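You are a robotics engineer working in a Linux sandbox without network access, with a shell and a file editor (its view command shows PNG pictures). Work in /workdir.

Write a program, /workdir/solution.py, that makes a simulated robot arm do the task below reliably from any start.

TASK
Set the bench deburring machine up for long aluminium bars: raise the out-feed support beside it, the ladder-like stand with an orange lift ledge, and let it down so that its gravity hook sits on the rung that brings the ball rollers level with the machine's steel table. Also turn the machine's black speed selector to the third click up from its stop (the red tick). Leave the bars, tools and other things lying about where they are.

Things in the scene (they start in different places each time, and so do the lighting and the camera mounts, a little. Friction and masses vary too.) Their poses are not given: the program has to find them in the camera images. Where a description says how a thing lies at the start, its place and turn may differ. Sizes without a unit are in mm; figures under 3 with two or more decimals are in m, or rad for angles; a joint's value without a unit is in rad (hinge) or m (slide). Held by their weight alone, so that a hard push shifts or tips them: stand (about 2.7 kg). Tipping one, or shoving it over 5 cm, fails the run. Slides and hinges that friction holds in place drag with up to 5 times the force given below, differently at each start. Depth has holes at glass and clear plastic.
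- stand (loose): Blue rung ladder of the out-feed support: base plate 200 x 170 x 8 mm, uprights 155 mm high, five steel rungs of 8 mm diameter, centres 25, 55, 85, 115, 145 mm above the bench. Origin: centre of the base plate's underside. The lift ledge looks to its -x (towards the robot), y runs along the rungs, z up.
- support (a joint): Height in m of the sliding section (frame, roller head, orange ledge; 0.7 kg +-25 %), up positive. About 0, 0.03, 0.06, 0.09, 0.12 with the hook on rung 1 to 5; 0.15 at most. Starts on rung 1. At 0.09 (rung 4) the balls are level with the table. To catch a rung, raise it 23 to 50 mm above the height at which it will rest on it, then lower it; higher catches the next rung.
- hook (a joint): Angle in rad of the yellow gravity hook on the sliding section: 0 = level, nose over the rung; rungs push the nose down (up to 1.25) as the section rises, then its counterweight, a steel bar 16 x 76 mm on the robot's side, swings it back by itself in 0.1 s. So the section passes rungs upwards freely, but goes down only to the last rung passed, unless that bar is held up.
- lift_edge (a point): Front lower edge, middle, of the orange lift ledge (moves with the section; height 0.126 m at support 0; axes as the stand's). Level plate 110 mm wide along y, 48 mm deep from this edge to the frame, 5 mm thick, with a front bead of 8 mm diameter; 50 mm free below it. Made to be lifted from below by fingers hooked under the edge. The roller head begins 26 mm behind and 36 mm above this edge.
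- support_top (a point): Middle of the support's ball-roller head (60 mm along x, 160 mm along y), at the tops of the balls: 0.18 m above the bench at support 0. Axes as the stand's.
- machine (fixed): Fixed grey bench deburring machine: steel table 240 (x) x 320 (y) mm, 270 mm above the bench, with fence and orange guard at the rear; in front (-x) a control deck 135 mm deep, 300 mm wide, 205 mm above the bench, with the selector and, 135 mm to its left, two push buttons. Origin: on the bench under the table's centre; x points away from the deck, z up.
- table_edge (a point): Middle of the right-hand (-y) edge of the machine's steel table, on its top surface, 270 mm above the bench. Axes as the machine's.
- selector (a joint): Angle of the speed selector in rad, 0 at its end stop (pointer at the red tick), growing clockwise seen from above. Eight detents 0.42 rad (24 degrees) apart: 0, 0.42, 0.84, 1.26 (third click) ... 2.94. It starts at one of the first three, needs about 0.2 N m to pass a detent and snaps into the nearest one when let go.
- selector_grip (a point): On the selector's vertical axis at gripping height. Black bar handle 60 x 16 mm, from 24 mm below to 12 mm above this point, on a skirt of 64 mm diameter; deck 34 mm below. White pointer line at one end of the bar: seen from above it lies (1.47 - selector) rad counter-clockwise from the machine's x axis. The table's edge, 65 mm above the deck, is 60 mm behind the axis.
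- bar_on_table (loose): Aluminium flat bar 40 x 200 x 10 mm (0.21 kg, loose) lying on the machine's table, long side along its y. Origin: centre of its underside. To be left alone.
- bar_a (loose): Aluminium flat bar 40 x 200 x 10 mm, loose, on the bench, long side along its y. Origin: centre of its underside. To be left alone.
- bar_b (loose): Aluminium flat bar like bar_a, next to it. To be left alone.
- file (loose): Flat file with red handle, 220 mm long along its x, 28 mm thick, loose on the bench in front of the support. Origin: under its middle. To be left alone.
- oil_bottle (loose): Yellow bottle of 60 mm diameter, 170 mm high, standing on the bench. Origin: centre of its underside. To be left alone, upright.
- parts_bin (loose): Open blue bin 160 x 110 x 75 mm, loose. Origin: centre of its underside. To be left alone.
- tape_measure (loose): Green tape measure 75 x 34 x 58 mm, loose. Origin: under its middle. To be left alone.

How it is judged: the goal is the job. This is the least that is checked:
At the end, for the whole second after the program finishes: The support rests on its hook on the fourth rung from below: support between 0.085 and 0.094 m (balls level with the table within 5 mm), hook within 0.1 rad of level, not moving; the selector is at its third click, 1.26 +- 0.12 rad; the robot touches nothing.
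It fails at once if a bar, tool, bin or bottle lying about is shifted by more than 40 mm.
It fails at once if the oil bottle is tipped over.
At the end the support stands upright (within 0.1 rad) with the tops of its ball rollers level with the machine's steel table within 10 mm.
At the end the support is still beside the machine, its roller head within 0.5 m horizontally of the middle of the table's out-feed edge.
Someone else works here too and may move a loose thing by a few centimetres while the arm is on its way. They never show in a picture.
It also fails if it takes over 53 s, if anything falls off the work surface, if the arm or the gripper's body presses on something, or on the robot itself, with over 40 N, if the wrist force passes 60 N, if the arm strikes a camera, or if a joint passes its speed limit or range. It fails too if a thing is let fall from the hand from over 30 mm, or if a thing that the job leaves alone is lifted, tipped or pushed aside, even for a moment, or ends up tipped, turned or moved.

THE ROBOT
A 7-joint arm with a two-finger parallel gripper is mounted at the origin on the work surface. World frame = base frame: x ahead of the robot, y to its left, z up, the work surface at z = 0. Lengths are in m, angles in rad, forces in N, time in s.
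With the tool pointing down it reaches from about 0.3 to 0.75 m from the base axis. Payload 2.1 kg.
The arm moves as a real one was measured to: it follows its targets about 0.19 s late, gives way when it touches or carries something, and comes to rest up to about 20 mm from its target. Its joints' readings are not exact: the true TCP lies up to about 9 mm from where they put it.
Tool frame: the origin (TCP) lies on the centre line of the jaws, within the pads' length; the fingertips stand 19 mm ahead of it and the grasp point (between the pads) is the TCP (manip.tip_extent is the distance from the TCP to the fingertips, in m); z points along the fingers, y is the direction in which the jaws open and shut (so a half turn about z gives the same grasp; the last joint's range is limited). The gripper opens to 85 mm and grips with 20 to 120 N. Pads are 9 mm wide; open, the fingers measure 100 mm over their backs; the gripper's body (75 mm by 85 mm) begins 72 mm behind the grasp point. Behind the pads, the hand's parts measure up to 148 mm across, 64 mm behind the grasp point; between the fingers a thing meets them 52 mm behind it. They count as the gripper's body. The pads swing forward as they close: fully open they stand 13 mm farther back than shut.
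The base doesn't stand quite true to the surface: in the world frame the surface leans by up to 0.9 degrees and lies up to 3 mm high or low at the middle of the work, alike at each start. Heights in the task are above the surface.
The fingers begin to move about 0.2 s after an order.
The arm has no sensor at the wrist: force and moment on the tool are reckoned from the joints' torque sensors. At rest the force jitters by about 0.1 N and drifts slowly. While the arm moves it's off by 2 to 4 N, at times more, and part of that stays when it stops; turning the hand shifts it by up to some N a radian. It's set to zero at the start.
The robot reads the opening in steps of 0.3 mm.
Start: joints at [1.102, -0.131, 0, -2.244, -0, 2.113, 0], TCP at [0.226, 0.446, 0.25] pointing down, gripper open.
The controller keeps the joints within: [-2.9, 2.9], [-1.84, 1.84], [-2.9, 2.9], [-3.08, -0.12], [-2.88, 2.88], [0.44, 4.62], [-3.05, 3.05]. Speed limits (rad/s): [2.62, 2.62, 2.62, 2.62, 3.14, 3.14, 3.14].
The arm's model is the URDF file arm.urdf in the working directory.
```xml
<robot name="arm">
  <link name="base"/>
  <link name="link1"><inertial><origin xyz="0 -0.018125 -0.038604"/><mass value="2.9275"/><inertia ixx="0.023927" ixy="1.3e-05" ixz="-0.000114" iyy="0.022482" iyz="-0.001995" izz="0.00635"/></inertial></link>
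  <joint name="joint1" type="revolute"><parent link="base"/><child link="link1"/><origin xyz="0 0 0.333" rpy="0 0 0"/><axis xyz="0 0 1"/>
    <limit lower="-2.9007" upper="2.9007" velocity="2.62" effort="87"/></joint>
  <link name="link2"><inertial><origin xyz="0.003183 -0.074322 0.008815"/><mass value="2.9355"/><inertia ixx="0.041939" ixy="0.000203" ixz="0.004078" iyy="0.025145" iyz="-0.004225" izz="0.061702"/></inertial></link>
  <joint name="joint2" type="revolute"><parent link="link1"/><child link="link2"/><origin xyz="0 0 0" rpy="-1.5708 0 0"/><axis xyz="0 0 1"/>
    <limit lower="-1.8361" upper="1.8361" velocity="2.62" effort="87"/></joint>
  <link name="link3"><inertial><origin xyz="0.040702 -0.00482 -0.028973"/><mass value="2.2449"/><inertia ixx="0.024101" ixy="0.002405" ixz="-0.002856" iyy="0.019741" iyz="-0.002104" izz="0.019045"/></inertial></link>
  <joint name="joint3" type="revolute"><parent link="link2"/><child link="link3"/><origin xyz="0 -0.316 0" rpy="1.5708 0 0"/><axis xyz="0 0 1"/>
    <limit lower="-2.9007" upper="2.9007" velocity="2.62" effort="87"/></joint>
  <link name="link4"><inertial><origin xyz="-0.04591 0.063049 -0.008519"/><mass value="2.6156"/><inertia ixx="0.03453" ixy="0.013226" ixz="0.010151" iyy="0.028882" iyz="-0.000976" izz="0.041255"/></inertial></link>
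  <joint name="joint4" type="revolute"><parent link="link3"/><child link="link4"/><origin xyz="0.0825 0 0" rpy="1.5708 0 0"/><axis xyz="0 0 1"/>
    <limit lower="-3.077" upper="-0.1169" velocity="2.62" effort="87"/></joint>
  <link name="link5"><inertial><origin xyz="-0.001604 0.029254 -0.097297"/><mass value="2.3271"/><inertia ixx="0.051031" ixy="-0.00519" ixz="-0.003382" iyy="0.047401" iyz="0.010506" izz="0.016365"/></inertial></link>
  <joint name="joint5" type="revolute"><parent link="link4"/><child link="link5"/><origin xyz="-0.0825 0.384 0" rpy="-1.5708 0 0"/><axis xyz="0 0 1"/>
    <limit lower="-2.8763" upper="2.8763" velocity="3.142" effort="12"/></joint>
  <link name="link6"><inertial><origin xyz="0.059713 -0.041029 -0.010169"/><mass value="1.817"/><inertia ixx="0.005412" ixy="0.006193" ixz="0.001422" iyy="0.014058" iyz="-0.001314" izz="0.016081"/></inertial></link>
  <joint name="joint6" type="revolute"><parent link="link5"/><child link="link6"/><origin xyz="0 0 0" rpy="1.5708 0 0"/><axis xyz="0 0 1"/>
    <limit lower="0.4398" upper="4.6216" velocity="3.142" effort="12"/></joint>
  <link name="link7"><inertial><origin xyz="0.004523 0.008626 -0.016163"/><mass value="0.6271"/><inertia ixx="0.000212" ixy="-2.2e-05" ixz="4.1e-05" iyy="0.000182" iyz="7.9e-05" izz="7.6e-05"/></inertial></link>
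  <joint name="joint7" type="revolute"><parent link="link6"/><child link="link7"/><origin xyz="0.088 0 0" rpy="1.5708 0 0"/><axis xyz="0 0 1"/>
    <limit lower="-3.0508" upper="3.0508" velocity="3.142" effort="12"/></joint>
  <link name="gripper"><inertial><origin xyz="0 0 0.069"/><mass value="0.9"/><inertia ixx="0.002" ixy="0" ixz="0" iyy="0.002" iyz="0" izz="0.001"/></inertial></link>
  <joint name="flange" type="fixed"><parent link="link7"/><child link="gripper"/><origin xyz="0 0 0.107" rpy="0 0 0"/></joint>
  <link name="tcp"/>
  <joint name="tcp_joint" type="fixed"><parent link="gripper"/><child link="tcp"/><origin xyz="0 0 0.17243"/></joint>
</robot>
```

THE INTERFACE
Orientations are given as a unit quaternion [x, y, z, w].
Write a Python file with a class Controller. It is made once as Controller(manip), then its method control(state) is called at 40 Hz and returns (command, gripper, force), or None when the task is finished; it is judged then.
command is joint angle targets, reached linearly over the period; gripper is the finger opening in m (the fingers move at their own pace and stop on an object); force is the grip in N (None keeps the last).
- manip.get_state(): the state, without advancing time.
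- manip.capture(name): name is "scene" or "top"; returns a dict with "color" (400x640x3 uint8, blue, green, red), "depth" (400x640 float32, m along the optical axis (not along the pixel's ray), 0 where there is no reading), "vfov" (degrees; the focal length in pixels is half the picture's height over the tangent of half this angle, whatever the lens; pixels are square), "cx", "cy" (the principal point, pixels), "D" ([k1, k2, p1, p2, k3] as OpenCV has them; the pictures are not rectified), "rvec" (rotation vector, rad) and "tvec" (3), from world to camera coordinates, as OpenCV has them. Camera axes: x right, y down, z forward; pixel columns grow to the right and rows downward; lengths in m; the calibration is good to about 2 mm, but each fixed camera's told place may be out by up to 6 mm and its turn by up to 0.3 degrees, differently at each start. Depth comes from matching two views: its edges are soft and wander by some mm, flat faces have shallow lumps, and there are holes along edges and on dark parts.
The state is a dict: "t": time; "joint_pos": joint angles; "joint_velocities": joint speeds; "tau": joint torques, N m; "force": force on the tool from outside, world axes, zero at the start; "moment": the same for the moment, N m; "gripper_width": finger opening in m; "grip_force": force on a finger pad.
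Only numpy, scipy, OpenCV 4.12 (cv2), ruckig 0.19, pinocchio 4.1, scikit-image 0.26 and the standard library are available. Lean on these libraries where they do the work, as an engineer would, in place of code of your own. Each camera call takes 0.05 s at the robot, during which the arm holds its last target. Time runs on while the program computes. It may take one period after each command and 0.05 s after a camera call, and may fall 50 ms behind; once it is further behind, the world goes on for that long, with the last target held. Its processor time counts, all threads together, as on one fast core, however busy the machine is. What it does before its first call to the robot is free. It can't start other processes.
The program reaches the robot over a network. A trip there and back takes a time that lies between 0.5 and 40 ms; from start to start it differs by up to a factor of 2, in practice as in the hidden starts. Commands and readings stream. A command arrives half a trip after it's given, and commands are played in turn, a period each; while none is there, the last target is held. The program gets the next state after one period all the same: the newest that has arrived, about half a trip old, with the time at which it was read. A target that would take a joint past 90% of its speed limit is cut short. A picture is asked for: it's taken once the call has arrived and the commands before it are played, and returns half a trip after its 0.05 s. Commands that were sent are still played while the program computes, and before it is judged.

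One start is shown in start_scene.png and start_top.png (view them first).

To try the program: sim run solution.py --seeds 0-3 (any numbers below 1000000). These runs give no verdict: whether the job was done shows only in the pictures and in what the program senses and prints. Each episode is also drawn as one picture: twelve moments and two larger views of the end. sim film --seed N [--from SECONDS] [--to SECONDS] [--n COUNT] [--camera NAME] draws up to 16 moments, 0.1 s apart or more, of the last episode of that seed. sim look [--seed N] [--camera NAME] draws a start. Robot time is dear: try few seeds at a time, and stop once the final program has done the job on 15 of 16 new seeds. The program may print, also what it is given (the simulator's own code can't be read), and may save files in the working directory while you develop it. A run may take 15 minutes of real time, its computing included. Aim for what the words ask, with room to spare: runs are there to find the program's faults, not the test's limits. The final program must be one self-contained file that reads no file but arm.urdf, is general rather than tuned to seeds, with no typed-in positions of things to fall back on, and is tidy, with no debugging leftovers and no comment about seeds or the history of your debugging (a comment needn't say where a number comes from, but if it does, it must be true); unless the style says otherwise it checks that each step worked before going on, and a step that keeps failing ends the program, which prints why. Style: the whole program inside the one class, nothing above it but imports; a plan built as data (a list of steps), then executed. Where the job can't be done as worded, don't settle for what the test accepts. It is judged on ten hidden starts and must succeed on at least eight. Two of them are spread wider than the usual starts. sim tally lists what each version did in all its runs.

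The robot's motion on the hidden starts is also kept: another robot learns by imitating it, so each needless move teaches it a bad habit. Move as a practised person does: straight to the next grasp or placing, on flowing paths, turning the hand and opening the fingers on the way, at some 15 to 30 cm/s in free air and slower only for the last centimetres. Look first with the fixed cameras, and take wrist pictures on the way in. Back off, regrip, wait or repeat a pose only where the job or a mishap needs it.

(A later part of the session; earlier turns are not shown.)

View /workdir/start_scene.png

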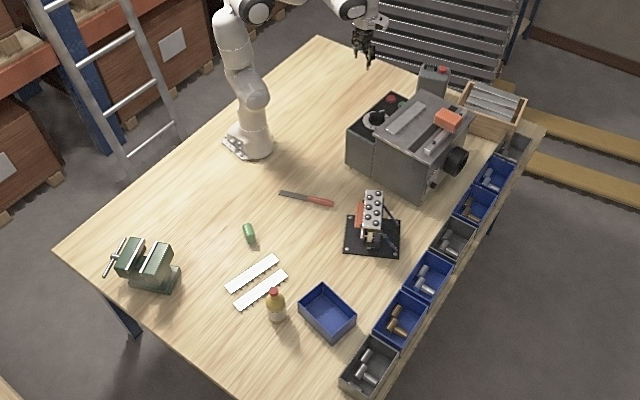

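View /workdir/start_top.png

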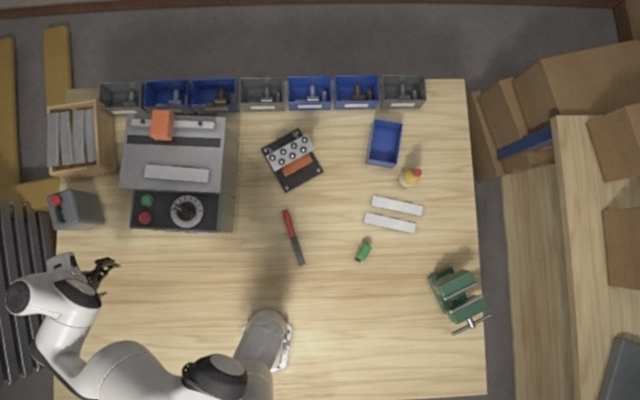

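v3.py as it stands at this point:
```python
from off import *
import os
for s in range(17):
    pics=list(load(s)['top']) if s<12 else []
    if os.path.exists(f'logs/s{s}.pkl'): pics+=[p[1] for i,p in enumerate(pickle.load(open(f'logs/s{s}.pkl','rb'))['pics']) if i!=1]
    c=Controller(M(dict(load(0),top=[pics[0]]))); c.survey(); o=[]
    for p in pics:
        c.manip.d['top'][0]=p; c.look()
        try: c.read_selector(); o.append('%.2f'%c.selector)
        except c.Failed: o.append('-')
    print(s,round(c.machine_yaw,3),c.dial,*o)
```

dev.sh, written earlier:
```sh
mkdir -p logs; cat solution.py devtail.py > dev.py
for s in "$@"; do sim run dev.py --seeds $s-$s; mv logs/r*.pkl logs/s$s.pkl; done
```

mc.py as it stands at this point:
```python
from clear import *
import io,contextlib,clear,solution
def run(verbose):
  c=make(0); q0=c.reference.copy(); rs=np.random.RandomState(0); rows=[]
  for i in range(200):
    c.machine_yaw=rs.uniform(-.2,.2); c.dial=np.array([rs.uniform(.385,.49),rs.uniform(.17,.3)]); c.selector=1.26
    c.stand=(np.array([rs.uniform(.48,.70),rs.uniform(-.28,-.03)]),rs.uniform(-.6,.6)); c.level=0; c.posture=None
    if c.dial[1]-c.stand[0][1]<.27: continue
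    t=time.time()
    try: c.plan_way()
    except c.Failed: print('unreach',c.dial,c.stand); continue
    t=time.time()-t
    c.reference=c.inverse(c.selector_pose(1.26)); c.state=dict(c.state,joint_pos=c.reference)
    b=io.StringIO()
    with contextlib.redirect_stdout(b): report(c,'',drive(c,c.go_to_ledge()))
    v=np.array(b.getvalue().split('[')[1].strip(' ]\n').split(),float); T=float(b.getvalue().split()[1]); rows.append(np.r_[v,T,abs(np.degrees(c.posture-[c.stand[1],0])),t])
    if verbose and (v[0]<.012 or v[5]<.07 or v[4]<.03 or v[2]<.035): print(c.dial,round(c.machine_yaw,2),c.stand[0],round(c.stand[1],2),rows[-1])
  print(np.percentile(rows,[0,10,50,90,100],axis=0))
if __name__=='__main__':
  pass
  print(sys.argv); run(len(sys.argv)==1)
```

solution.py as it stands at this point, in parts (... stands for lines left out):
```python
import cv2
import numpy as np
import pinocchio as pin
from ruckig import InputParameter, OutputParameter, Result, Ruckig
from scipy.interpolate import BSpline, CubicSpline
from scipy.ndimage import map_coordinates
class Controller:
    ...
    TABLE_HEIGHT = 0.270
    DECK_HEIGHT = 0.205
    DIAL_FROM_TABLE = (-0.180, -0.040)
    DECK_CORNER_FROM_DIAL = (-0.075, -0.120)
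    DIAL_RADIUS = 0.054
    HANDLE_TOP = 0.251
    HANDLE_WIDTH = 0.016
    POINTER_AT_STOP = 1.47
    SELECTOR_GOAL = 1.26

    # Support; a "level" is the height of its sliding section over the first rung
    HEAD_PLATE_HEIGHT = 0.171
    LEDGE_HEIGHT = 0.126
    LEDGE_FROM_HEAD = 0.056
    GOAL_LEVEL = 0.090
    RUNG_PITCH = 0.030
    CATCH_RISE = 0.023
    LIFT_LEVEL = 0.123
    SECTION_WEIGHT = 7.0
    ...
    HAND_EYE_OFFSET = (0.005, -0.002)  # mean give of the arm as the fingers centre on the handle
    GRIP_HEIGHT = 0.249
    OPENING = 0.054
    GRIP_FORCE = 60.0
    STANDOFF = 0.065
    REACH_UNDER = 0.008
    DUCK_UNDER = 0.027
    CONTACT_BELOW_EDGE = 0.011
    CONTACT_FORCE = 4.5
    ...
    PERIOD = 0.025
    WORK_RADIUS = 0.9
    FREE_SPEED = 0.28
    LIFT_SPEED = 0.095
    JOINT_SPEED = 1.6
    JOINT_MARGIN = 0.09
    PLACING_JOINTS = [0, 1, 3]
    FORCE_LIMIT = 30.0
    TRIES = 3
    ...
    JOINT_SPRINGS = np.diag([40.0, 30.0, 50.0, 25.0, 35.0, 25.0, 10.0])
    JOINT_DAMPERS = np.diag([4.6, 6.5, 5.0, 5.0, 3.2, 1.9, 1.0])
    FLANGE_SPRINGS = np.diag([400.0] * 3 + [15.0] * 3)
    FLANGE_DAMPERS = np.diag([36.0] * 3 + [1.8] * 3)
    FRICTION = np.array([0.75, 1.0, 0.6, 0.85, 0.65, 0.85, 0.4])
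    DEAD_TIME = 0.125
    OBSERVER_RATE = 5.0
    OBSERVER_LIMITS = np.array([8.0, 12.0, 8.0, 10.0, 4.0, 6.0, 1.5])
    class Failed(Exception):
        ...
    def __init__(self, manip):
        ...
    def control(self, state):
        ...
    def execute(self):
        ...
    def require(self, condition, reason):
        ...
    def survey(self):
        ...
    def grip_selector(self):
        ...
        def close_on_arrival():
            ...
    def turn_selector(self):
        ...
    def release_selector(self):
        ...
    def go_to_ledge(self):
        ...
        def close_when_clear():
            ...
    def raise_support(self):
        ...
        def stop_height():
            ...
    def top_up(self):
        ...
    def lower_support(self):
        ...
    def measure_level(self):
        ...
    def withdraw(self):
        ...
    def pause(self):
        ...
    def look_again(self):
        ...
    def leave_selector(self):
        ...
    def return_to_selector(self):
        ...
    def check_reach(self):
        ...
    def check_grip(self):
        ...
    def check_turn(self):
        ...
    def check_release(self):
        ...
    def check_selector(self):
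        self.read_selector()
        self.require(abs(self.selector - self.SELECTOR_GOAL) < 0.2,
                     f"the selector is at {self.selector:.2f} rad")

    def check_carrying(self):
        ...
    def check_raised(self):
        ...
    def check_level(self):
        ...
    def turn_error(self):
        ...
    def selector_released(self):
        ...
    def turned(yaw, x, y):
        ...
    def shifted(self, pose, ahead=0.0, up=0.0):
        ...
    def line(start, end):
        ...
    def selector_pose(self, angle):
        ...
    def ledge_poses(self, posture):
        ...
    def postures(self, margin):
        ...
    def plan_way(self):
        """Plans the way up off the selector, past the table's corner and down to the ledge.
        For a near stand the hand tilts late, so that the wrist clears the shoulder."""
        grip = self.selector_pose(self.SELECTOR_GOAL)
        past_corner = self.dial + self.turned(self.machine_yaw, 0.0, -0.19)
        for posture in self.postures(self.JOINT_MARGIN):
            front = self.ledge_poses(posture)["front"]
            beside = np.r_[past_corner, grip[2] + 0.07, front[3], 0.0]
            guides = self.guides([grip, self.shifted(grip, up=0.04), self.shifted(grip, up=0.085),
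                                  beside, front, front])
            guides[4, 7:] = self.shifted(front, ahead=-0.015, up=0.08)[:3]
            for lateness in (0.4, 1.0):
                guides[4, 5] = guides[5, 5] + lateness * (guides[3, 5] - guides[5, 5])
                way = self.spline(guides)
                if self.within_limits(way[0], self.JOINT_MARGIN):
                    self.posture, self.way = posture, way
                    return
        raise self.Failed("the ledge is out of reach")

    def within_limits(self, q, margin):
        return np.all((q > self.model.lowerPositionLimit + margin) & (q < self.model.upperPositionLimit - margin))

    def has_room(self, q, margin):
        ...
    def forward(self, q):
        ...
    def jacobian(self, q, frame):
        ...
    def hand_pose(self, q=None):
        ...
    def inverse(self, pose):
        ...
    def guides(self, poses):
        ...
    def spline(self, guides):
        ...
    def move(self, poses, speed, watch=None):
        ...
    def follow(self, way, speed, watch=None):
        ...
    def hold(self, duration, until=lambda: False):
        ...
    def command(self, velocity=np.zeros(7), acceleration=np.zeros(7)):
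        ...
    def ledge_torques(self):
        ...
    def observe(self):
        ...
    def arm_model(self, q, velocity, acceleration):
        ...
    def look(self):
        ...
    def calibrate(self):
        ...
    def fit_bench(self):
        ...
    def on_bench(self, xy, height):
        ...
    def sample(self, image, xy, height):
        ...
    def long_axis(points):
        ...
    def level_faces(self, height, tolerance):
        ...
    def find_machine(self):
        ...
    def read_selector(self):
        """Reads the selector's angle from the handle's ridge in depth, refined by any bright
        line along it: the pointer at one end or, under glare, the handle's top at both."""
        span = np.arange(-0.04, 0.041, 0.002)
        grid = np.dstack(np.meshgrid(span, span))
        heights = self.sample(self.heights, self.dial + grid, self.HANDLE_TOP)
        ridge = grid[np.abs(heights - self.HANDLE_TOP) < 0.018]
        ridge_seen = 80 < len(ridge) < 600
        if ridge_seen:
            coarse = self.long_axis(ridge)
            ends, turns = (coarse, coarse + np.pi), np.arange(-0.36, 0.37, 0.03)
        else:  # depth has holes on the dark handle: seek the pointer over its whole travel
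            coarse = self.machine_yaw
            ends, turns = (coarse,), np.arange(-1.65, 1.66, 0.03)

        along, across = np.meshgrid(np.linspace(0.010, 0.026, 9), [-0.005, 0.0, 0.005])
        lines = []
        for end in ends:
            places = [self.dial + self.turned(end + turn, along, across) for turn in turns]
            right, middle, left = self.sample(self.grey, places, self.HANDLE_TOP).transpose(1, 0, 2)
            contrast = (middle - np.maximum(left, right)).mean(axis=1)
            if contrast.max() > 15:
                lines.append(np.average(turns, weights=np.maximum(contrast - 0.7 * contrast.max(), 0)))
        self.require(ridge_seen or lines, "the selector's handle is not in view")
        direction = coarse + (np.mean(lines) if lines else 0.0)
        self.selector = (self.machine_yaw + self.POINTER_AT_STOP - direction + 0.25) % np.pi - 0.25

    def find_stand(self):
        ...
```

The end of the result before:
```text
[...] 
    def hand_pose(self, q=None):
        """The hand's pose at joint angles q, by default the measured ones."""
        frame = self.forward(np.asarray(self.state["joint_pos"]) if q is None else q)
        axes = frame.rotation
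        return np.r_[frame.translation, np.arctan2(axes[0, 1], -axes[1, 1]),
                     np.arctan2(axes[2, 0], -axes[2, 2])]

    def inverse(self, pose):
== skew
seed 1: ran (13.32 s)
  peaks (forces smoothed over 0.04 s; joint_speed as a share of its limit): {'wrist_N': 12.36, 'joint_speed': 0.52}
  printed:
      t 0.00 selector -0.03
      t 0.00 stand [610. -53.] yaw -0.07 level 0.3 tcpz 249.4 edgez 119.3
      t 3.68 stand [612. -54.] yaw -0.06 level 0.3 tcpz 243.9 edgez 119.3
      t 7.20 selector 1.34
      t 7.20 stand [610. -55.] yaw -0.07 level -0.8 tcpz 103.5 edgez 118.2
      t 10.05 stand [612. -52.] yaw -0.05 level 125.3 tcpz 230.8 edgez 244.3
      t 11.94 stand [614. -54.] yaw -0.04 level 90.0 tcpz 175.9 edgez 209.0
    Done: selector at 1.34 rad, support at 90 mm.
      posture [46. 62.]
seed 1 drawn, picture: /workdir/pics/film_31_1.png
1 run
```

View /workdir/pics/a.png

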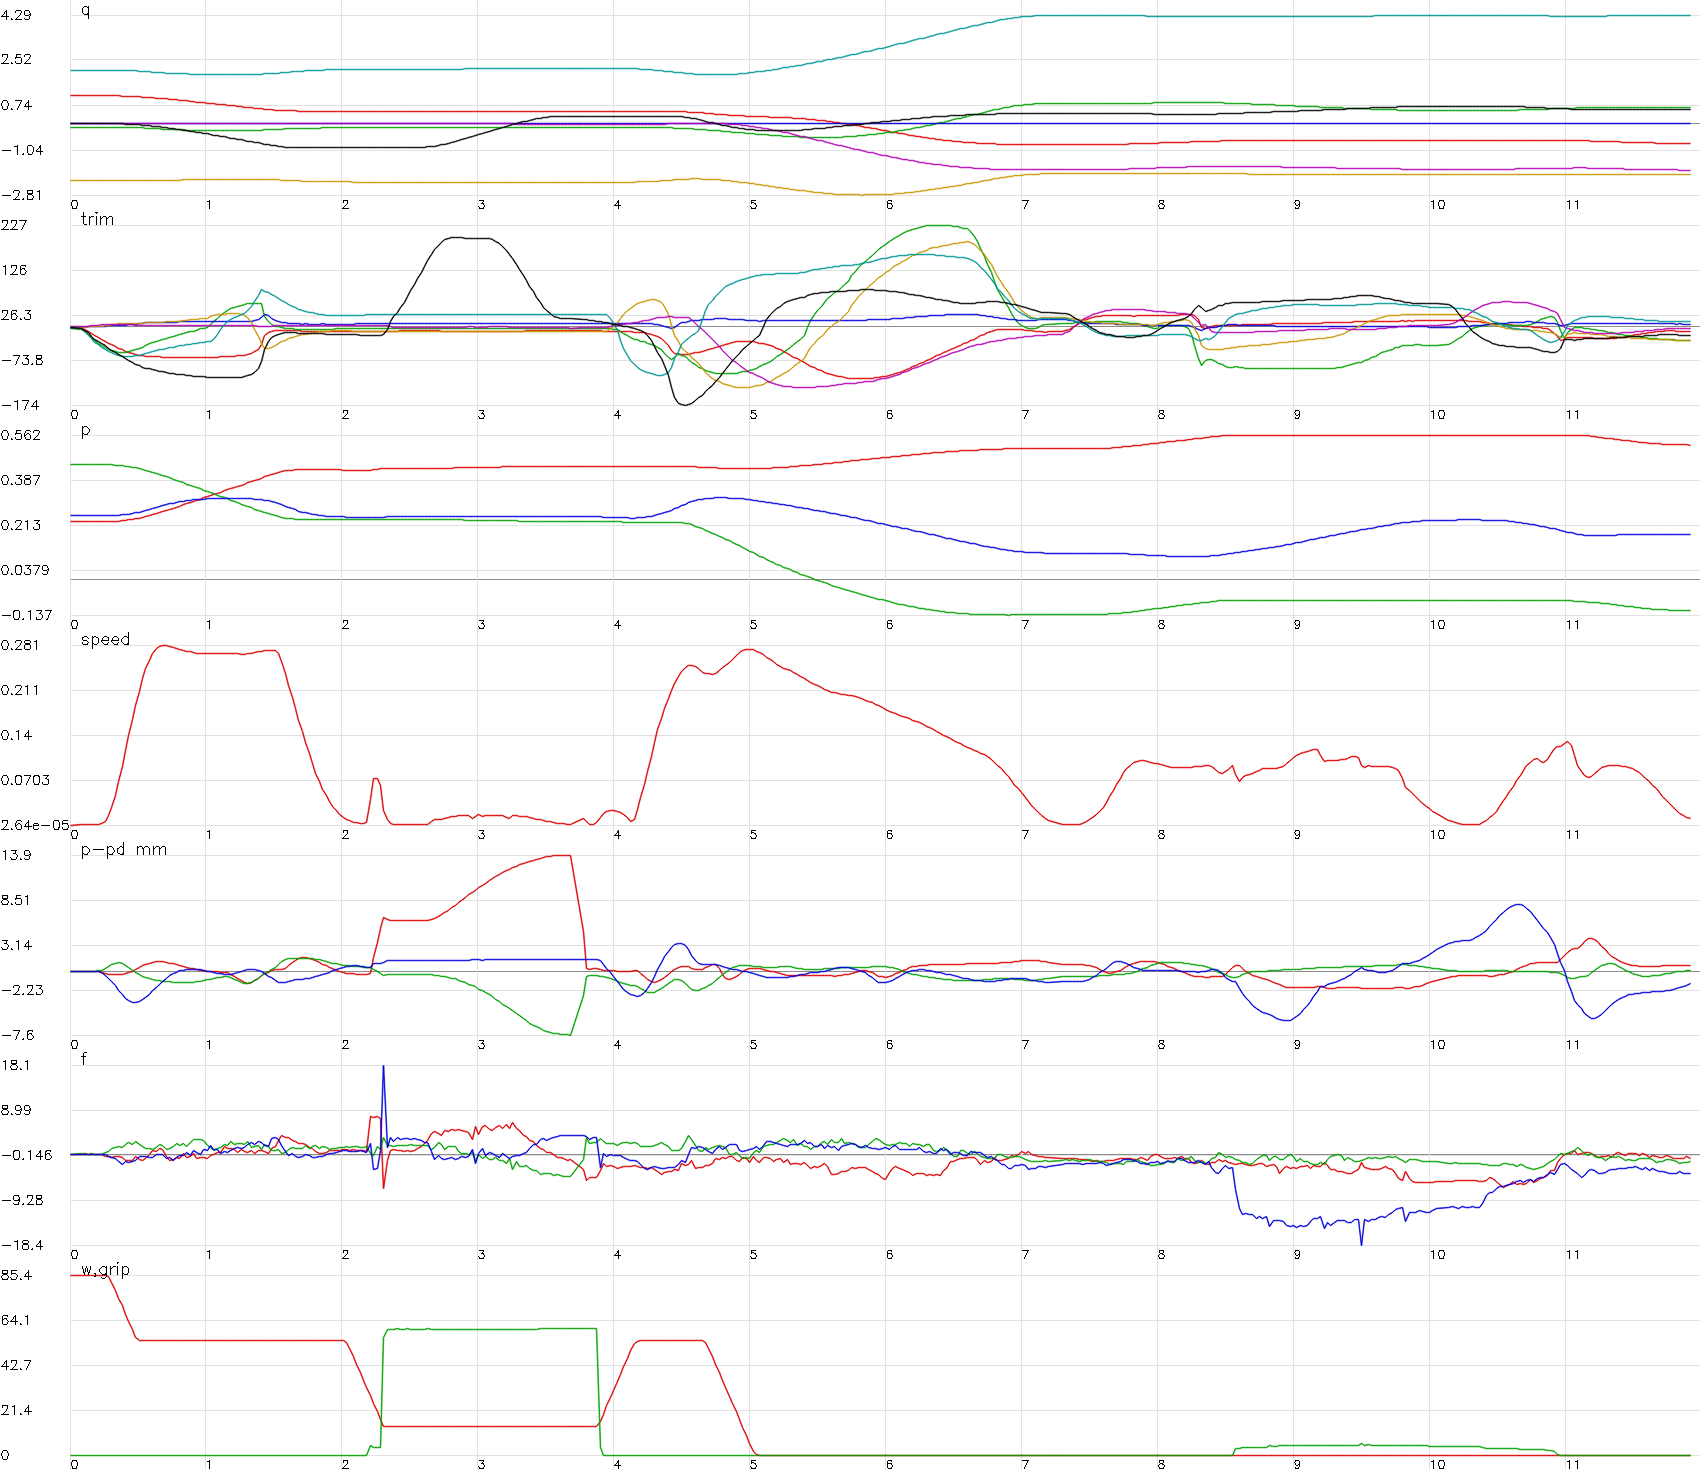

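```bash
cd /workdir; python3 - <<'E'
s=open('solution.py').read()
def rep(a,b,n=1):
    global s
    assert s.count(a)>=1,a
    s=s.replace(a,b)
a=s.index('            beside = np.r_[past_corner'); b=s.index('                way = self.spline(guides)')
s=s[:a]+'''            guides = self.guides([grip, self.shifted(grip, up=0.04), self.shifted(grip, up=0.085),
                                  np.r_[past_corner, grip[2] + 0.07, grip[3:]], front, front])
            start, _, _, beside, above, end = guides  # views of the rows, edited in place
            beside[roll] = (start[roll] + end[roll]) / 2
            above[7:] = self.shifted(front, ahead=-0.015, up=0.08)[:3]
            for lateness in (0.4, 1.0):
                above[tilt] = end[tilt] + lateness * (beside[tilt] - end[tilt])
'''+s[b:]
rep('''        grip = self.selector_pose(self.SELECTOR_GOAL)
        past_corner''','''        tilt, roll = 5, 6  # the wrist's last two joints
        grip = self.selector_pose(self.SELECTOR_GOAL)
        past_corner''')
a=s.index('        lines = []'); b=s.index('        self.selector = (self.machine_yaw')
s=s[:a]+'''        lines, brightest = [], 0.0
        for end in ends:
            places = [self.dial + self.turned(end + turn, along, across) for turn in turns]
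            right, middle, left = self.sample(self.grey, places, self.HANDLE_TOP).transpose(1, 0, 2)
            contrast = (middle - np.maximum(left, right)).mean(axis=1)
            brightest = max(brightest, contrast.max())
            if contrast.max() > 9:
                lines.append(np.average(turns, weights=np.maximum(contrast - 0.7 * contrast.max(), 0)))
        line_seen = brightest > 15
        self.require(ridge_seen or line_seen, "the selector's handle is not in view")
        direction = coarse + (np.mean(lines) if line_seen else 0.0)
'''+s[b:]
rep('''        return np.all((q > self.model.lowerPositionLimit + margin) & (q < self.model.upperPositionLimit - margin))''','''        return np.all(np.minimum(q - self.model.lowerPositionLimit, self.model.upperPositionLimit - q) > margin)''')
open('solution.py','w').write(s)
E
python3 v3.py | cut -c1-70; OMP_NUM_THREADS=1 python3 mc.py | tail -8
```

```text
0 0.061 [0.477 0.257] 0.86 0.85 0.86 1.34 1.34 1.34
1 -0.022 [0.421 0.235] -0.01 -0.00
2 -0.132 [0.454 0.277] 0.88 0.87 0.88 1.19 1.18 1.19
3 -0.095 [0.406 0.237] 0.06 0.06
4 -0.106 [0.446 0.234] 0.39 0.40 0.39 1.31 1.31 1.31
5 -0.142 [0.404 0.244] 0.88 0.88
6 -0.047 [0.474 0.245] -0.00 -0.01 -0.01 1.29 1.29 1.29
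7 0.103 [0.429 0.244] 0.42 0.43
8 -0.037 [0.472 0.222] 0.36 0.36
9 0.125 [0.474 0.248] 0.55 0.55
10 0.102 [0.449 0.176] 0.85 0.84
11 -0.108 [0.402 0.284] 0.61 0.61 0.61 1.25 1.27 1.25
12 -0.122 [0.428 0.228] 0.87 1.10 1.10 1.09
13 -0.148 [0.409 0.298] 0.86 1.30 1.27 1.27
14 0.062 [0.452 0.221] 0.38 1.19 1.27 1.19
15 -0.044 [0.445 0.204] 0.87 1.32 1.32 1.32
16 0.104 [0.454 0.16 ] 0.83 1.27 1.26 1.26
['mc.py']
Traceback (most recent call last):
  File "/workdir/mc.py", line 21, in <module>
    print(sys.argv); run(len(sys.argv)==1)
                     ~~~^^^^^^^^^^^^^^^^^^
  File "/workdir/mc.py", line 4, in run
    c=make(0); q0=c.reference.copy(); rs=np.random.RandomState(0); rows=[]
  File "/workdir/off.py", line 10, in make
    c=Controller(M(load(s))); c.look(); c.find_machine(); c.read_selector(); c.find_stand(); c.plan_way(); return c
                                                                                             ~~~~~~~~~~^^
  File "/workdir/solution.py", line 372, in plan_way
    grip = self.selector_pose(self.SELECTOR_GOAL)
  File "/workdir/solution.py", line 335, in selector_pose
    return np.r_[self.on_bench(self.grip_place, self.GRIP_HEIGHT), heading, 0.0]
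                               ^^^^^^^^^^^^^^^
AttributeError: 'Controller' object has no attribute 'grip_place'
```

```bash
cd /workdir; python3 - <<'E'
s=open('solution.py').read()
def rep(a,b,n=1):
    global s
    assert s.count(a)>=1,a
    s=s.replace(a,b)
rep('lines, brightest = [], 0.0','lines = []'); rep('            brightest = max(brightest, contrast.max())\n',''); rep('contrast.max() > 9','contrast.max() > 15')
rep('        line_seen = brightest > 15\n',''); rep('line_seen','lines')
rep('self.SELECTOR_GOAL) < 0.2,','self.SELECTOR_GOAL) < self.CLICK / 2,')
rep('    SELECTOR_GOAL = 1.26\n','    CLICK = 0.42\n    SELECTOR_GOAL = 3 * CLICK\n')
open('solution.py','w').write(s)
E
sed -i 's/c.look(); c.find_machine(); c.read_selector(); c.find_stand(); c.plan_way(); return c/c.survey(); c.plan_way(); return c/' off.py; sed -i 's/c.selector=1.26$/c.selector=1.26; c.grip_place=c.dial+c.HAND_EYE_OFFSET/' mc.py
python3 v3.py | cut -c1-70 | sed -n '10p;13,15p'; OMP_NUM_THREADS=1 python3 mc.py | grep -E 'unreach|^ ?\[\[? '; sim run solution.py --seeds 100-107
```

```text
9 0.125 [0.474 0.248] 0.41 0.41
12 -0.122 [0.428 0.228] 0.87 1.30 1.31 1.30
13 -0.148 [0.409 0.298] 0.86 1.44 1.27 1.27
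14 0.062 [0.452 0.221] 0.40 1.27 1.27 1.27
unreach [0.387 0.278] (array([ 0.481, -0.111]), -0.27599043216940217)
unreach [0.391 0.264] (array([ 0.483, -0.087]), -0.42366402551954996)
unreach [0.472 0.264] (array([ 0.488, -0.087]), -0.3397556998907512)
[[ 0.014  0.012  0.031  0.09   0.029  0.09   2.9    0.    62.     0.006]
 [ 0.015  0.012  0.039  0.093  0.045  0.1    3.     0.    62.     0.006]
 [ 0.015  0.013  0.048  0.105  0.082  0.182  3.3    0.    62.     0.006]
 [ 0.015  0.014  0.048  0.106  0.153  0.367  3.7   25.    62.     0.024]
 [ 0.015  0.014  0.048  0.107  0.2    0.467  4.1   50.    62.     0.067]]
seed 100: ran (13.4 s, 0.09 s of it while the program computed)
  peaks (forces smoothed over 0.04 s; joint_speed as a share of its limit): {'wrist_N': 12.41, 'joint_speed': 0.53}
  printed:
    Done: selector at 1.32 rad, support at 88 mm.
seed 101: ran (13.57 s, 0.07 s of it while the program computed)
  peaks (forces smoothed over 0.04 s; joint_speed as a share of its limit): {'wrist_N': 13.06, 'joint_speed': 0.52}
  printed:
    Done: selector at 1.30 rad, support at 89 mm.
seed 102: ran (13.27 s, 0.09 s of it while the program computed)
  peaks (forces smoothed over 0.04 s; joint_speed as a share of its limit): {'wrist_N': 11.7, 'joint_speed': 0.52}
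  printed:
    Done: selector at 1.26 rad, support at 90 mm.
seed 103: ran (13.37 s)
  peaks (forces smoothed over 0.04 s; joint_speed as a share of its limit): {'wrist_N': 13.54, 'joint_speed': 0.52}
  printed:
    Done: selector at 1.30 rad, support at 90 mm.
seed 104: ran (12.83 s, 0.07 s of it while the program computed)
  peaks (forces smoothed over 0.04 s; joint_speed as a share of its limit): {'wrist_N': 11.55, 'joint_speed': 0.47}
  printed:
    Done: selector at 1.30 rad, support at 91 mm.
seed 105: ran (13.47 s, 0.07 s of it while the program computed)
  peaks (forces smoothed over 0.04 s; joint_speed as a share of its limit): {'wrist_N': 11.26, 'joint_speed': 0.51}
  printed:
    Done: selector at 1.29 rad, support at 90 mm.
seed 106: ran (13.7 s, 0.07 s of it while the program computed)
  peaks (forces smoothed over 0.04 s; joint_speed as a share of its limit): {'wrist_N': 14.38, 'joint_speed': 0.53}
  printed:
    Done: selector at 1.30 rad, support at 89 mm.
seed 107: ran (13.13 s, 0.08 s of it while the program computed)
  peaks (forces smoothed over 0.04 s; joint_speed as a share of its limit): {'wrist_N': 12.85, 'joint_speed': 0.49}
  printed:
    Done: selector at 1.27 rad, support at 88 mm.
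seed 100 drawn, picture: /workdir/pics/film_39_100.png
seed 101 drawn, picture: /workdir/pics/film_39_101.png
seed 102 drawn, picture: /workdir/pics/film_39_102.png
seed 103 drawn, picture: /workdir/pics/film_39_103.png
seed 104 drawn, picture: /workdir/pics/film_39_104.png
seed 105 drawn, picture: /workdir/pics/film_39_105.png
seed 106 drawn, picture: /workdir/pics/film_39_106.png
seed 107 drawn, picture: /workdir/pics/film_39_107.png
8 run
```

```bash
cd /workdir; sim run solution.py --seeds 108-115 | grep -v drawn; python3 - <<'E'
import cv2,glob,numpy as np
f=[glob.glob(f'pics/film_*_{s}.png')[0] for s in range(100,116)]
ims=[]
for x in f:
    im=cv2.imread(x); 
    ims.append(np.hstack([cv2.resize(im[20:200,80:260],(250,250),interpolation=cv2.INTER_CUBIC),cv2.resize(im[715:1075,760:1120],(250,250),interpolation=cv2.INTER_AREA),cv2.resize(im[780:980,70:450],(475,250),interpolation=cv2.INTER_CUBIC)]))
cv2.imwrite('pics/a.png',np.vstack([np.hstack(ims[i:i+2]) for i in range(0,16,2)]))
E
```

View /workdir/pics/a.png

View /workdir/pics/film_39_106.png

```text
seed 108: ran (13.48 s)
  peaks (forces smoothed over 0.04 s; joint_speed as a share of its limit): {'wrist_N': 13.06, 'joint_speed': 0.51}
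  printed:
    Done: selector at 1.31 rad, support at 89 mm.
seed 109: ran (13.52 s, 0.11 s of it while the program computed)
  peaks (forces smoothed over 0.04 s; joint_speed as a share of its limit): {'wrist_N': 12.67, 'joint_speed': 0.53}
  printed:
    Done: selector at 1.28 rad, support at 89 mm.
seed 110: ran (12.88 s)
  peaks (forces smoothed over 0.04 s; joint_speed as a share of its limit): {'wrist_N': 13.26, 'joint_speed': 0.51}
  printed:
    Done: selector at 1.30 rad, support at 89 mm.
seed 111: ran (13.5 s)
  peaks (forces smoothed over 0.04 s; joint_speed as a share of its limit): {'wrist_N': 13.7, 'joint_speed': 0.53}
  printed:
    Done: selector at 1.24 rad, support at 90 mm.
seed 112: ran (13.03 s, 0.07 s of it while the program computed)
  peaks (forces smoothed over 0.04 s; joint_speed as a share of its limit): {'wrist_N': 12.35, 'joint_speed': 0.52}
  printed:
    Done: selector at 1.26 rad, support at 88 mm.
seed 113: ran (13.32 s, 0.05 s of it while the program computed)
  peaks (forces smoothed over 0.04 s; joint_speed as a share of its limit): {'wrist_N': 14.92, 'joint_speed': 0.51}
  printed:
    Done: selector at 1.32 rad, support at 90 mm.
seed 114: ran (13.42 s, 0.07 s of it while the program computed)
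  peaks (forces smoothed over 0.04 s; joint_speed as a share of its limit): {'wrist_N': 13.89, 'joint_speed': 0.53}
  printed:
    Done: selector at 1.28 rad, support at 91 mm.
seed 115: ran (13.16 s)
  peaks (forces smoothed over 0.04 s; joint_speed as a share of its limit): {'wrist_N': 13.41, 'joint_speed': 0.51}
  printed:
    Done: selector at 1.27 rad, support at 88 mm.
8 run
```

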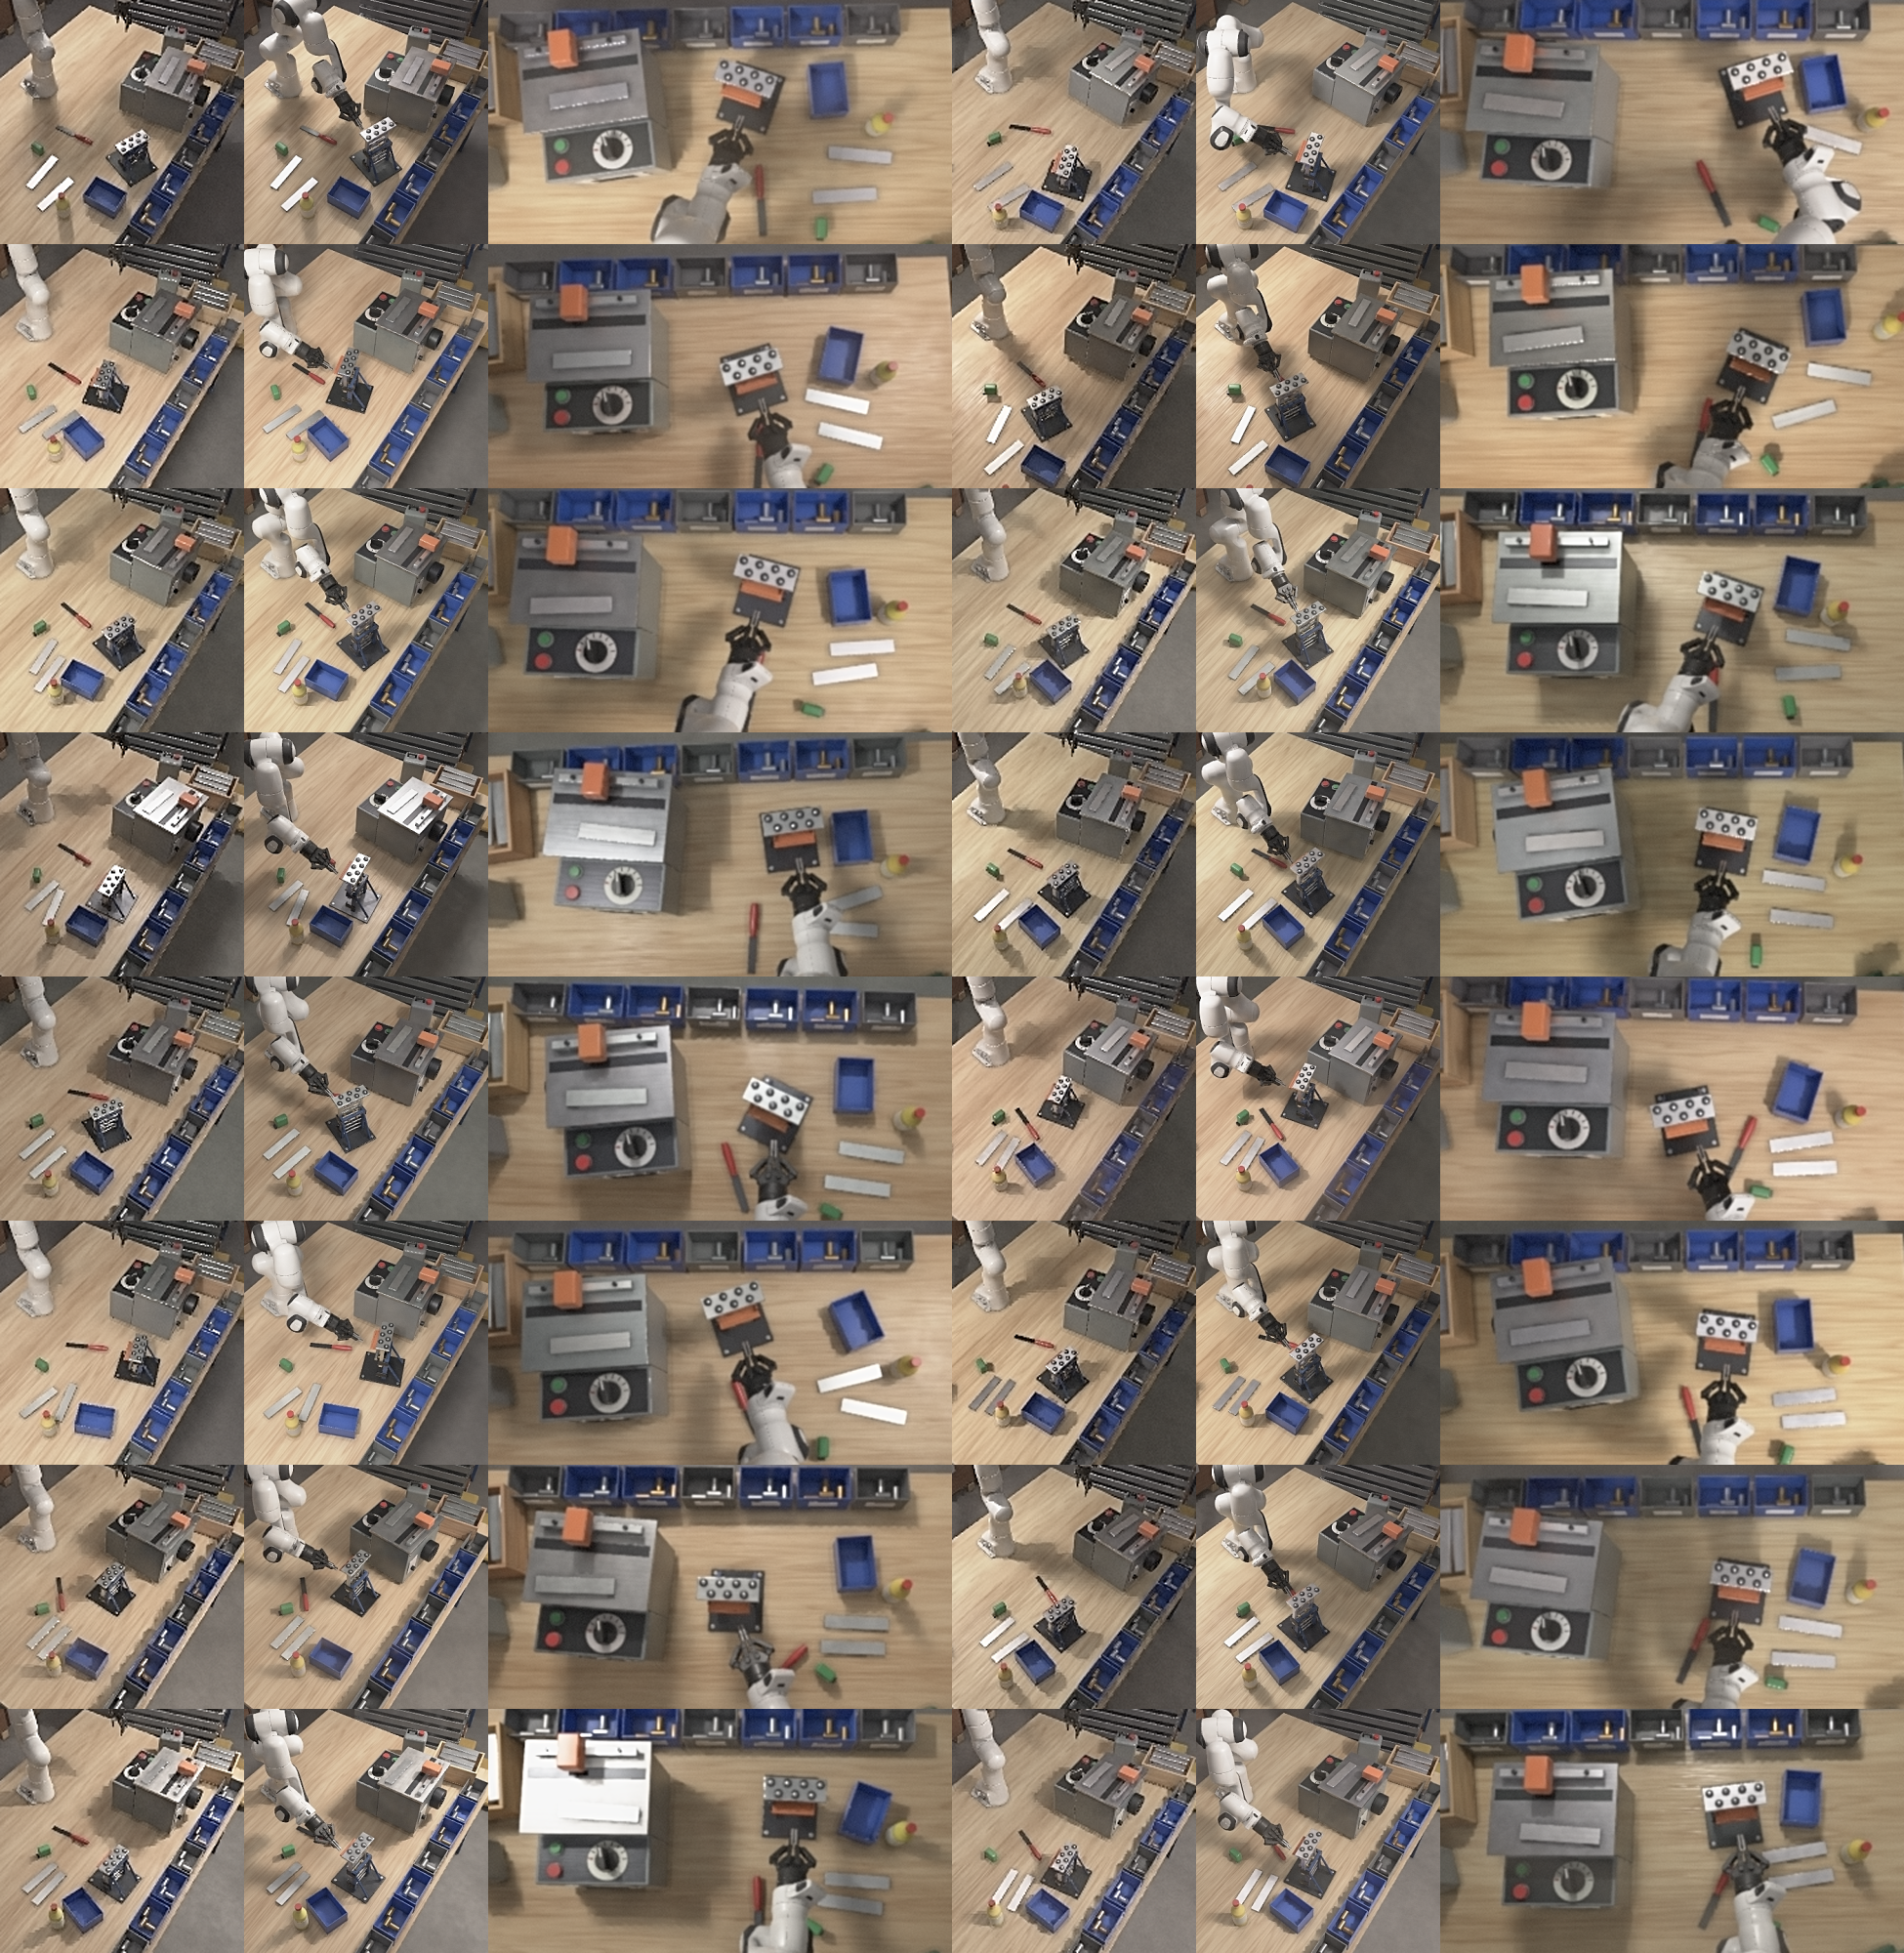

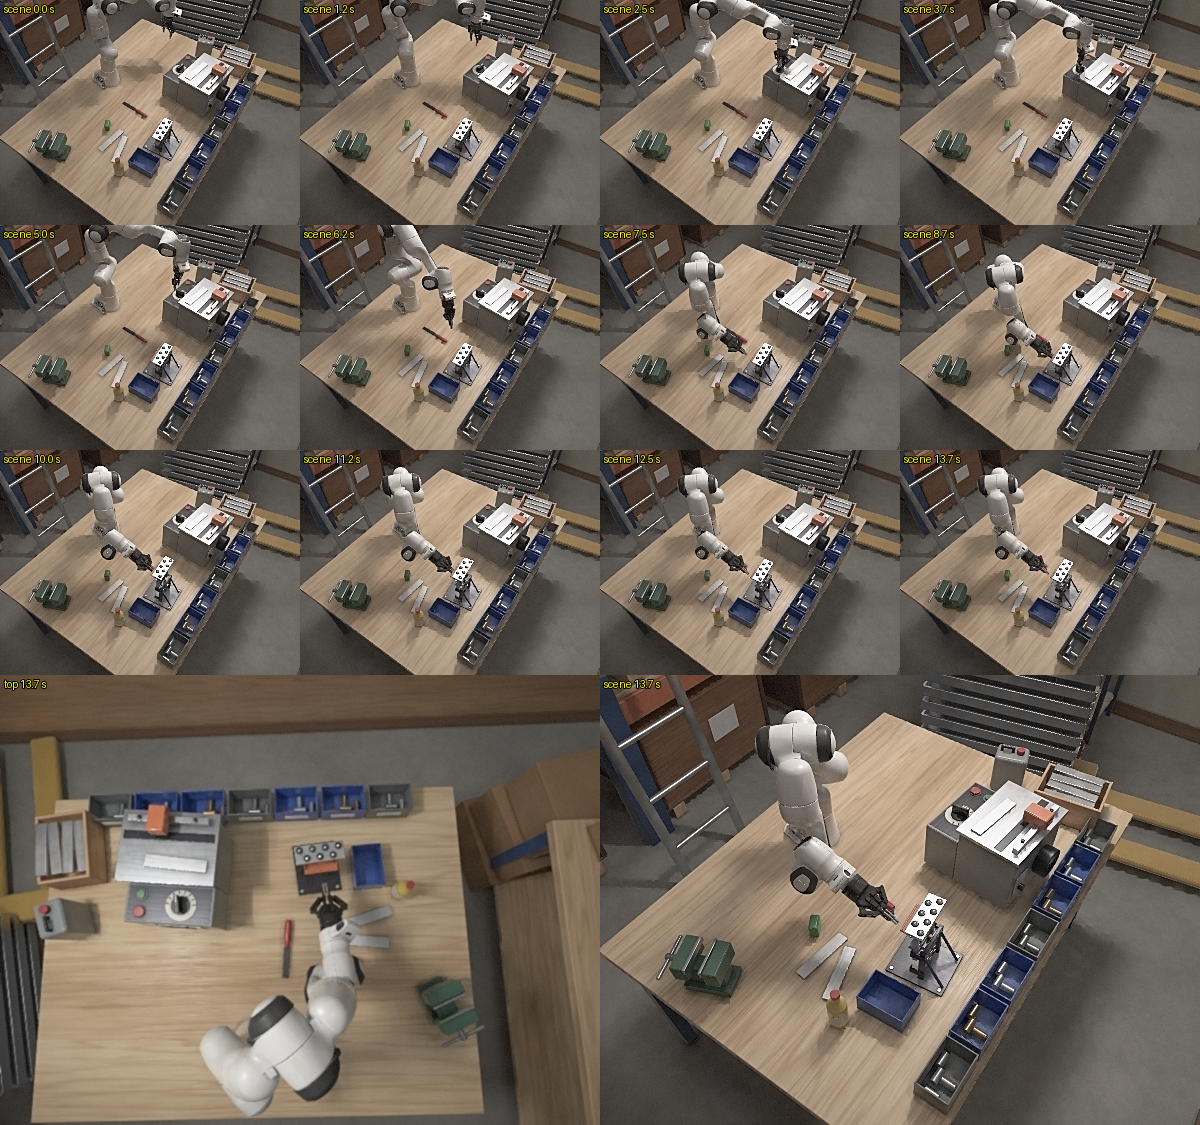

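```bash
cd /workdir; sim tally | tail -8; mkdir -p dev && for f in *.py *.pkl dev.sh data logs; do [ "$f" = solution.py ] || mv "$f" dev/; done; rm -rf __pycache__; ls; grep -n -i -E 'seed|debug' solution.py; head -9 solution.py
```

```text
version 6, dev.py: 6 runs, on seeds 2,12-16; peak wrist force 15 N, highest fall 0 mm, largest shift of a thing to be left alone 0 mm
version 7, dev.py: 1 runs, on seeds 1; peak wrist force 13 N, highest fall 0 mm, largest shift of a thing to be left alone 0 mm
version 8, dev.py: 1 runs, on seeds 3; peak wrist force 14 N, highest fall 0 mm, largest shift of a thing to be left alone 0 mm
version 9, dev.py: 1 runs, on seeds 5; peak wrist force 13 N, highest fall 0 mm, largest shift of a thing to be left alone 0 mm
version 10, dev.py: 1 runs, on seeds 7; peak wrist force 14 N, highest fall 0 mm, largest shift of a thing to be left alone 0 mm
version 11, dev.py: 1 runs, on seeds 8; peak wrist force 13 N, highest fall 0 mm, largest shift of a thing to be left alone 0 mm
version 12, dev.py: 1 runs, on seeds 1; peak wrist force 12 N, highest fall 0 mm, largest shift of a thing to be left alone 0 mm
version 13, solution.py as it stands: 16 runs, on seeds 100-115; peak wrist force 15 N, highest fall 0 mm, largest shift of a thing to be left alone 0 mm
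arm.urdf
dev
pics
solution.py
start_scene.png
start_top.png
import cv2
import numpy as np
import pinocchio as pin
from ruckig import InputParameter, OutputParameter, Result, Ruckig
from scipy.interpolate import BSpline, CubicSpline
from scipy.ndimage import map_coordinates


class Controller:
```

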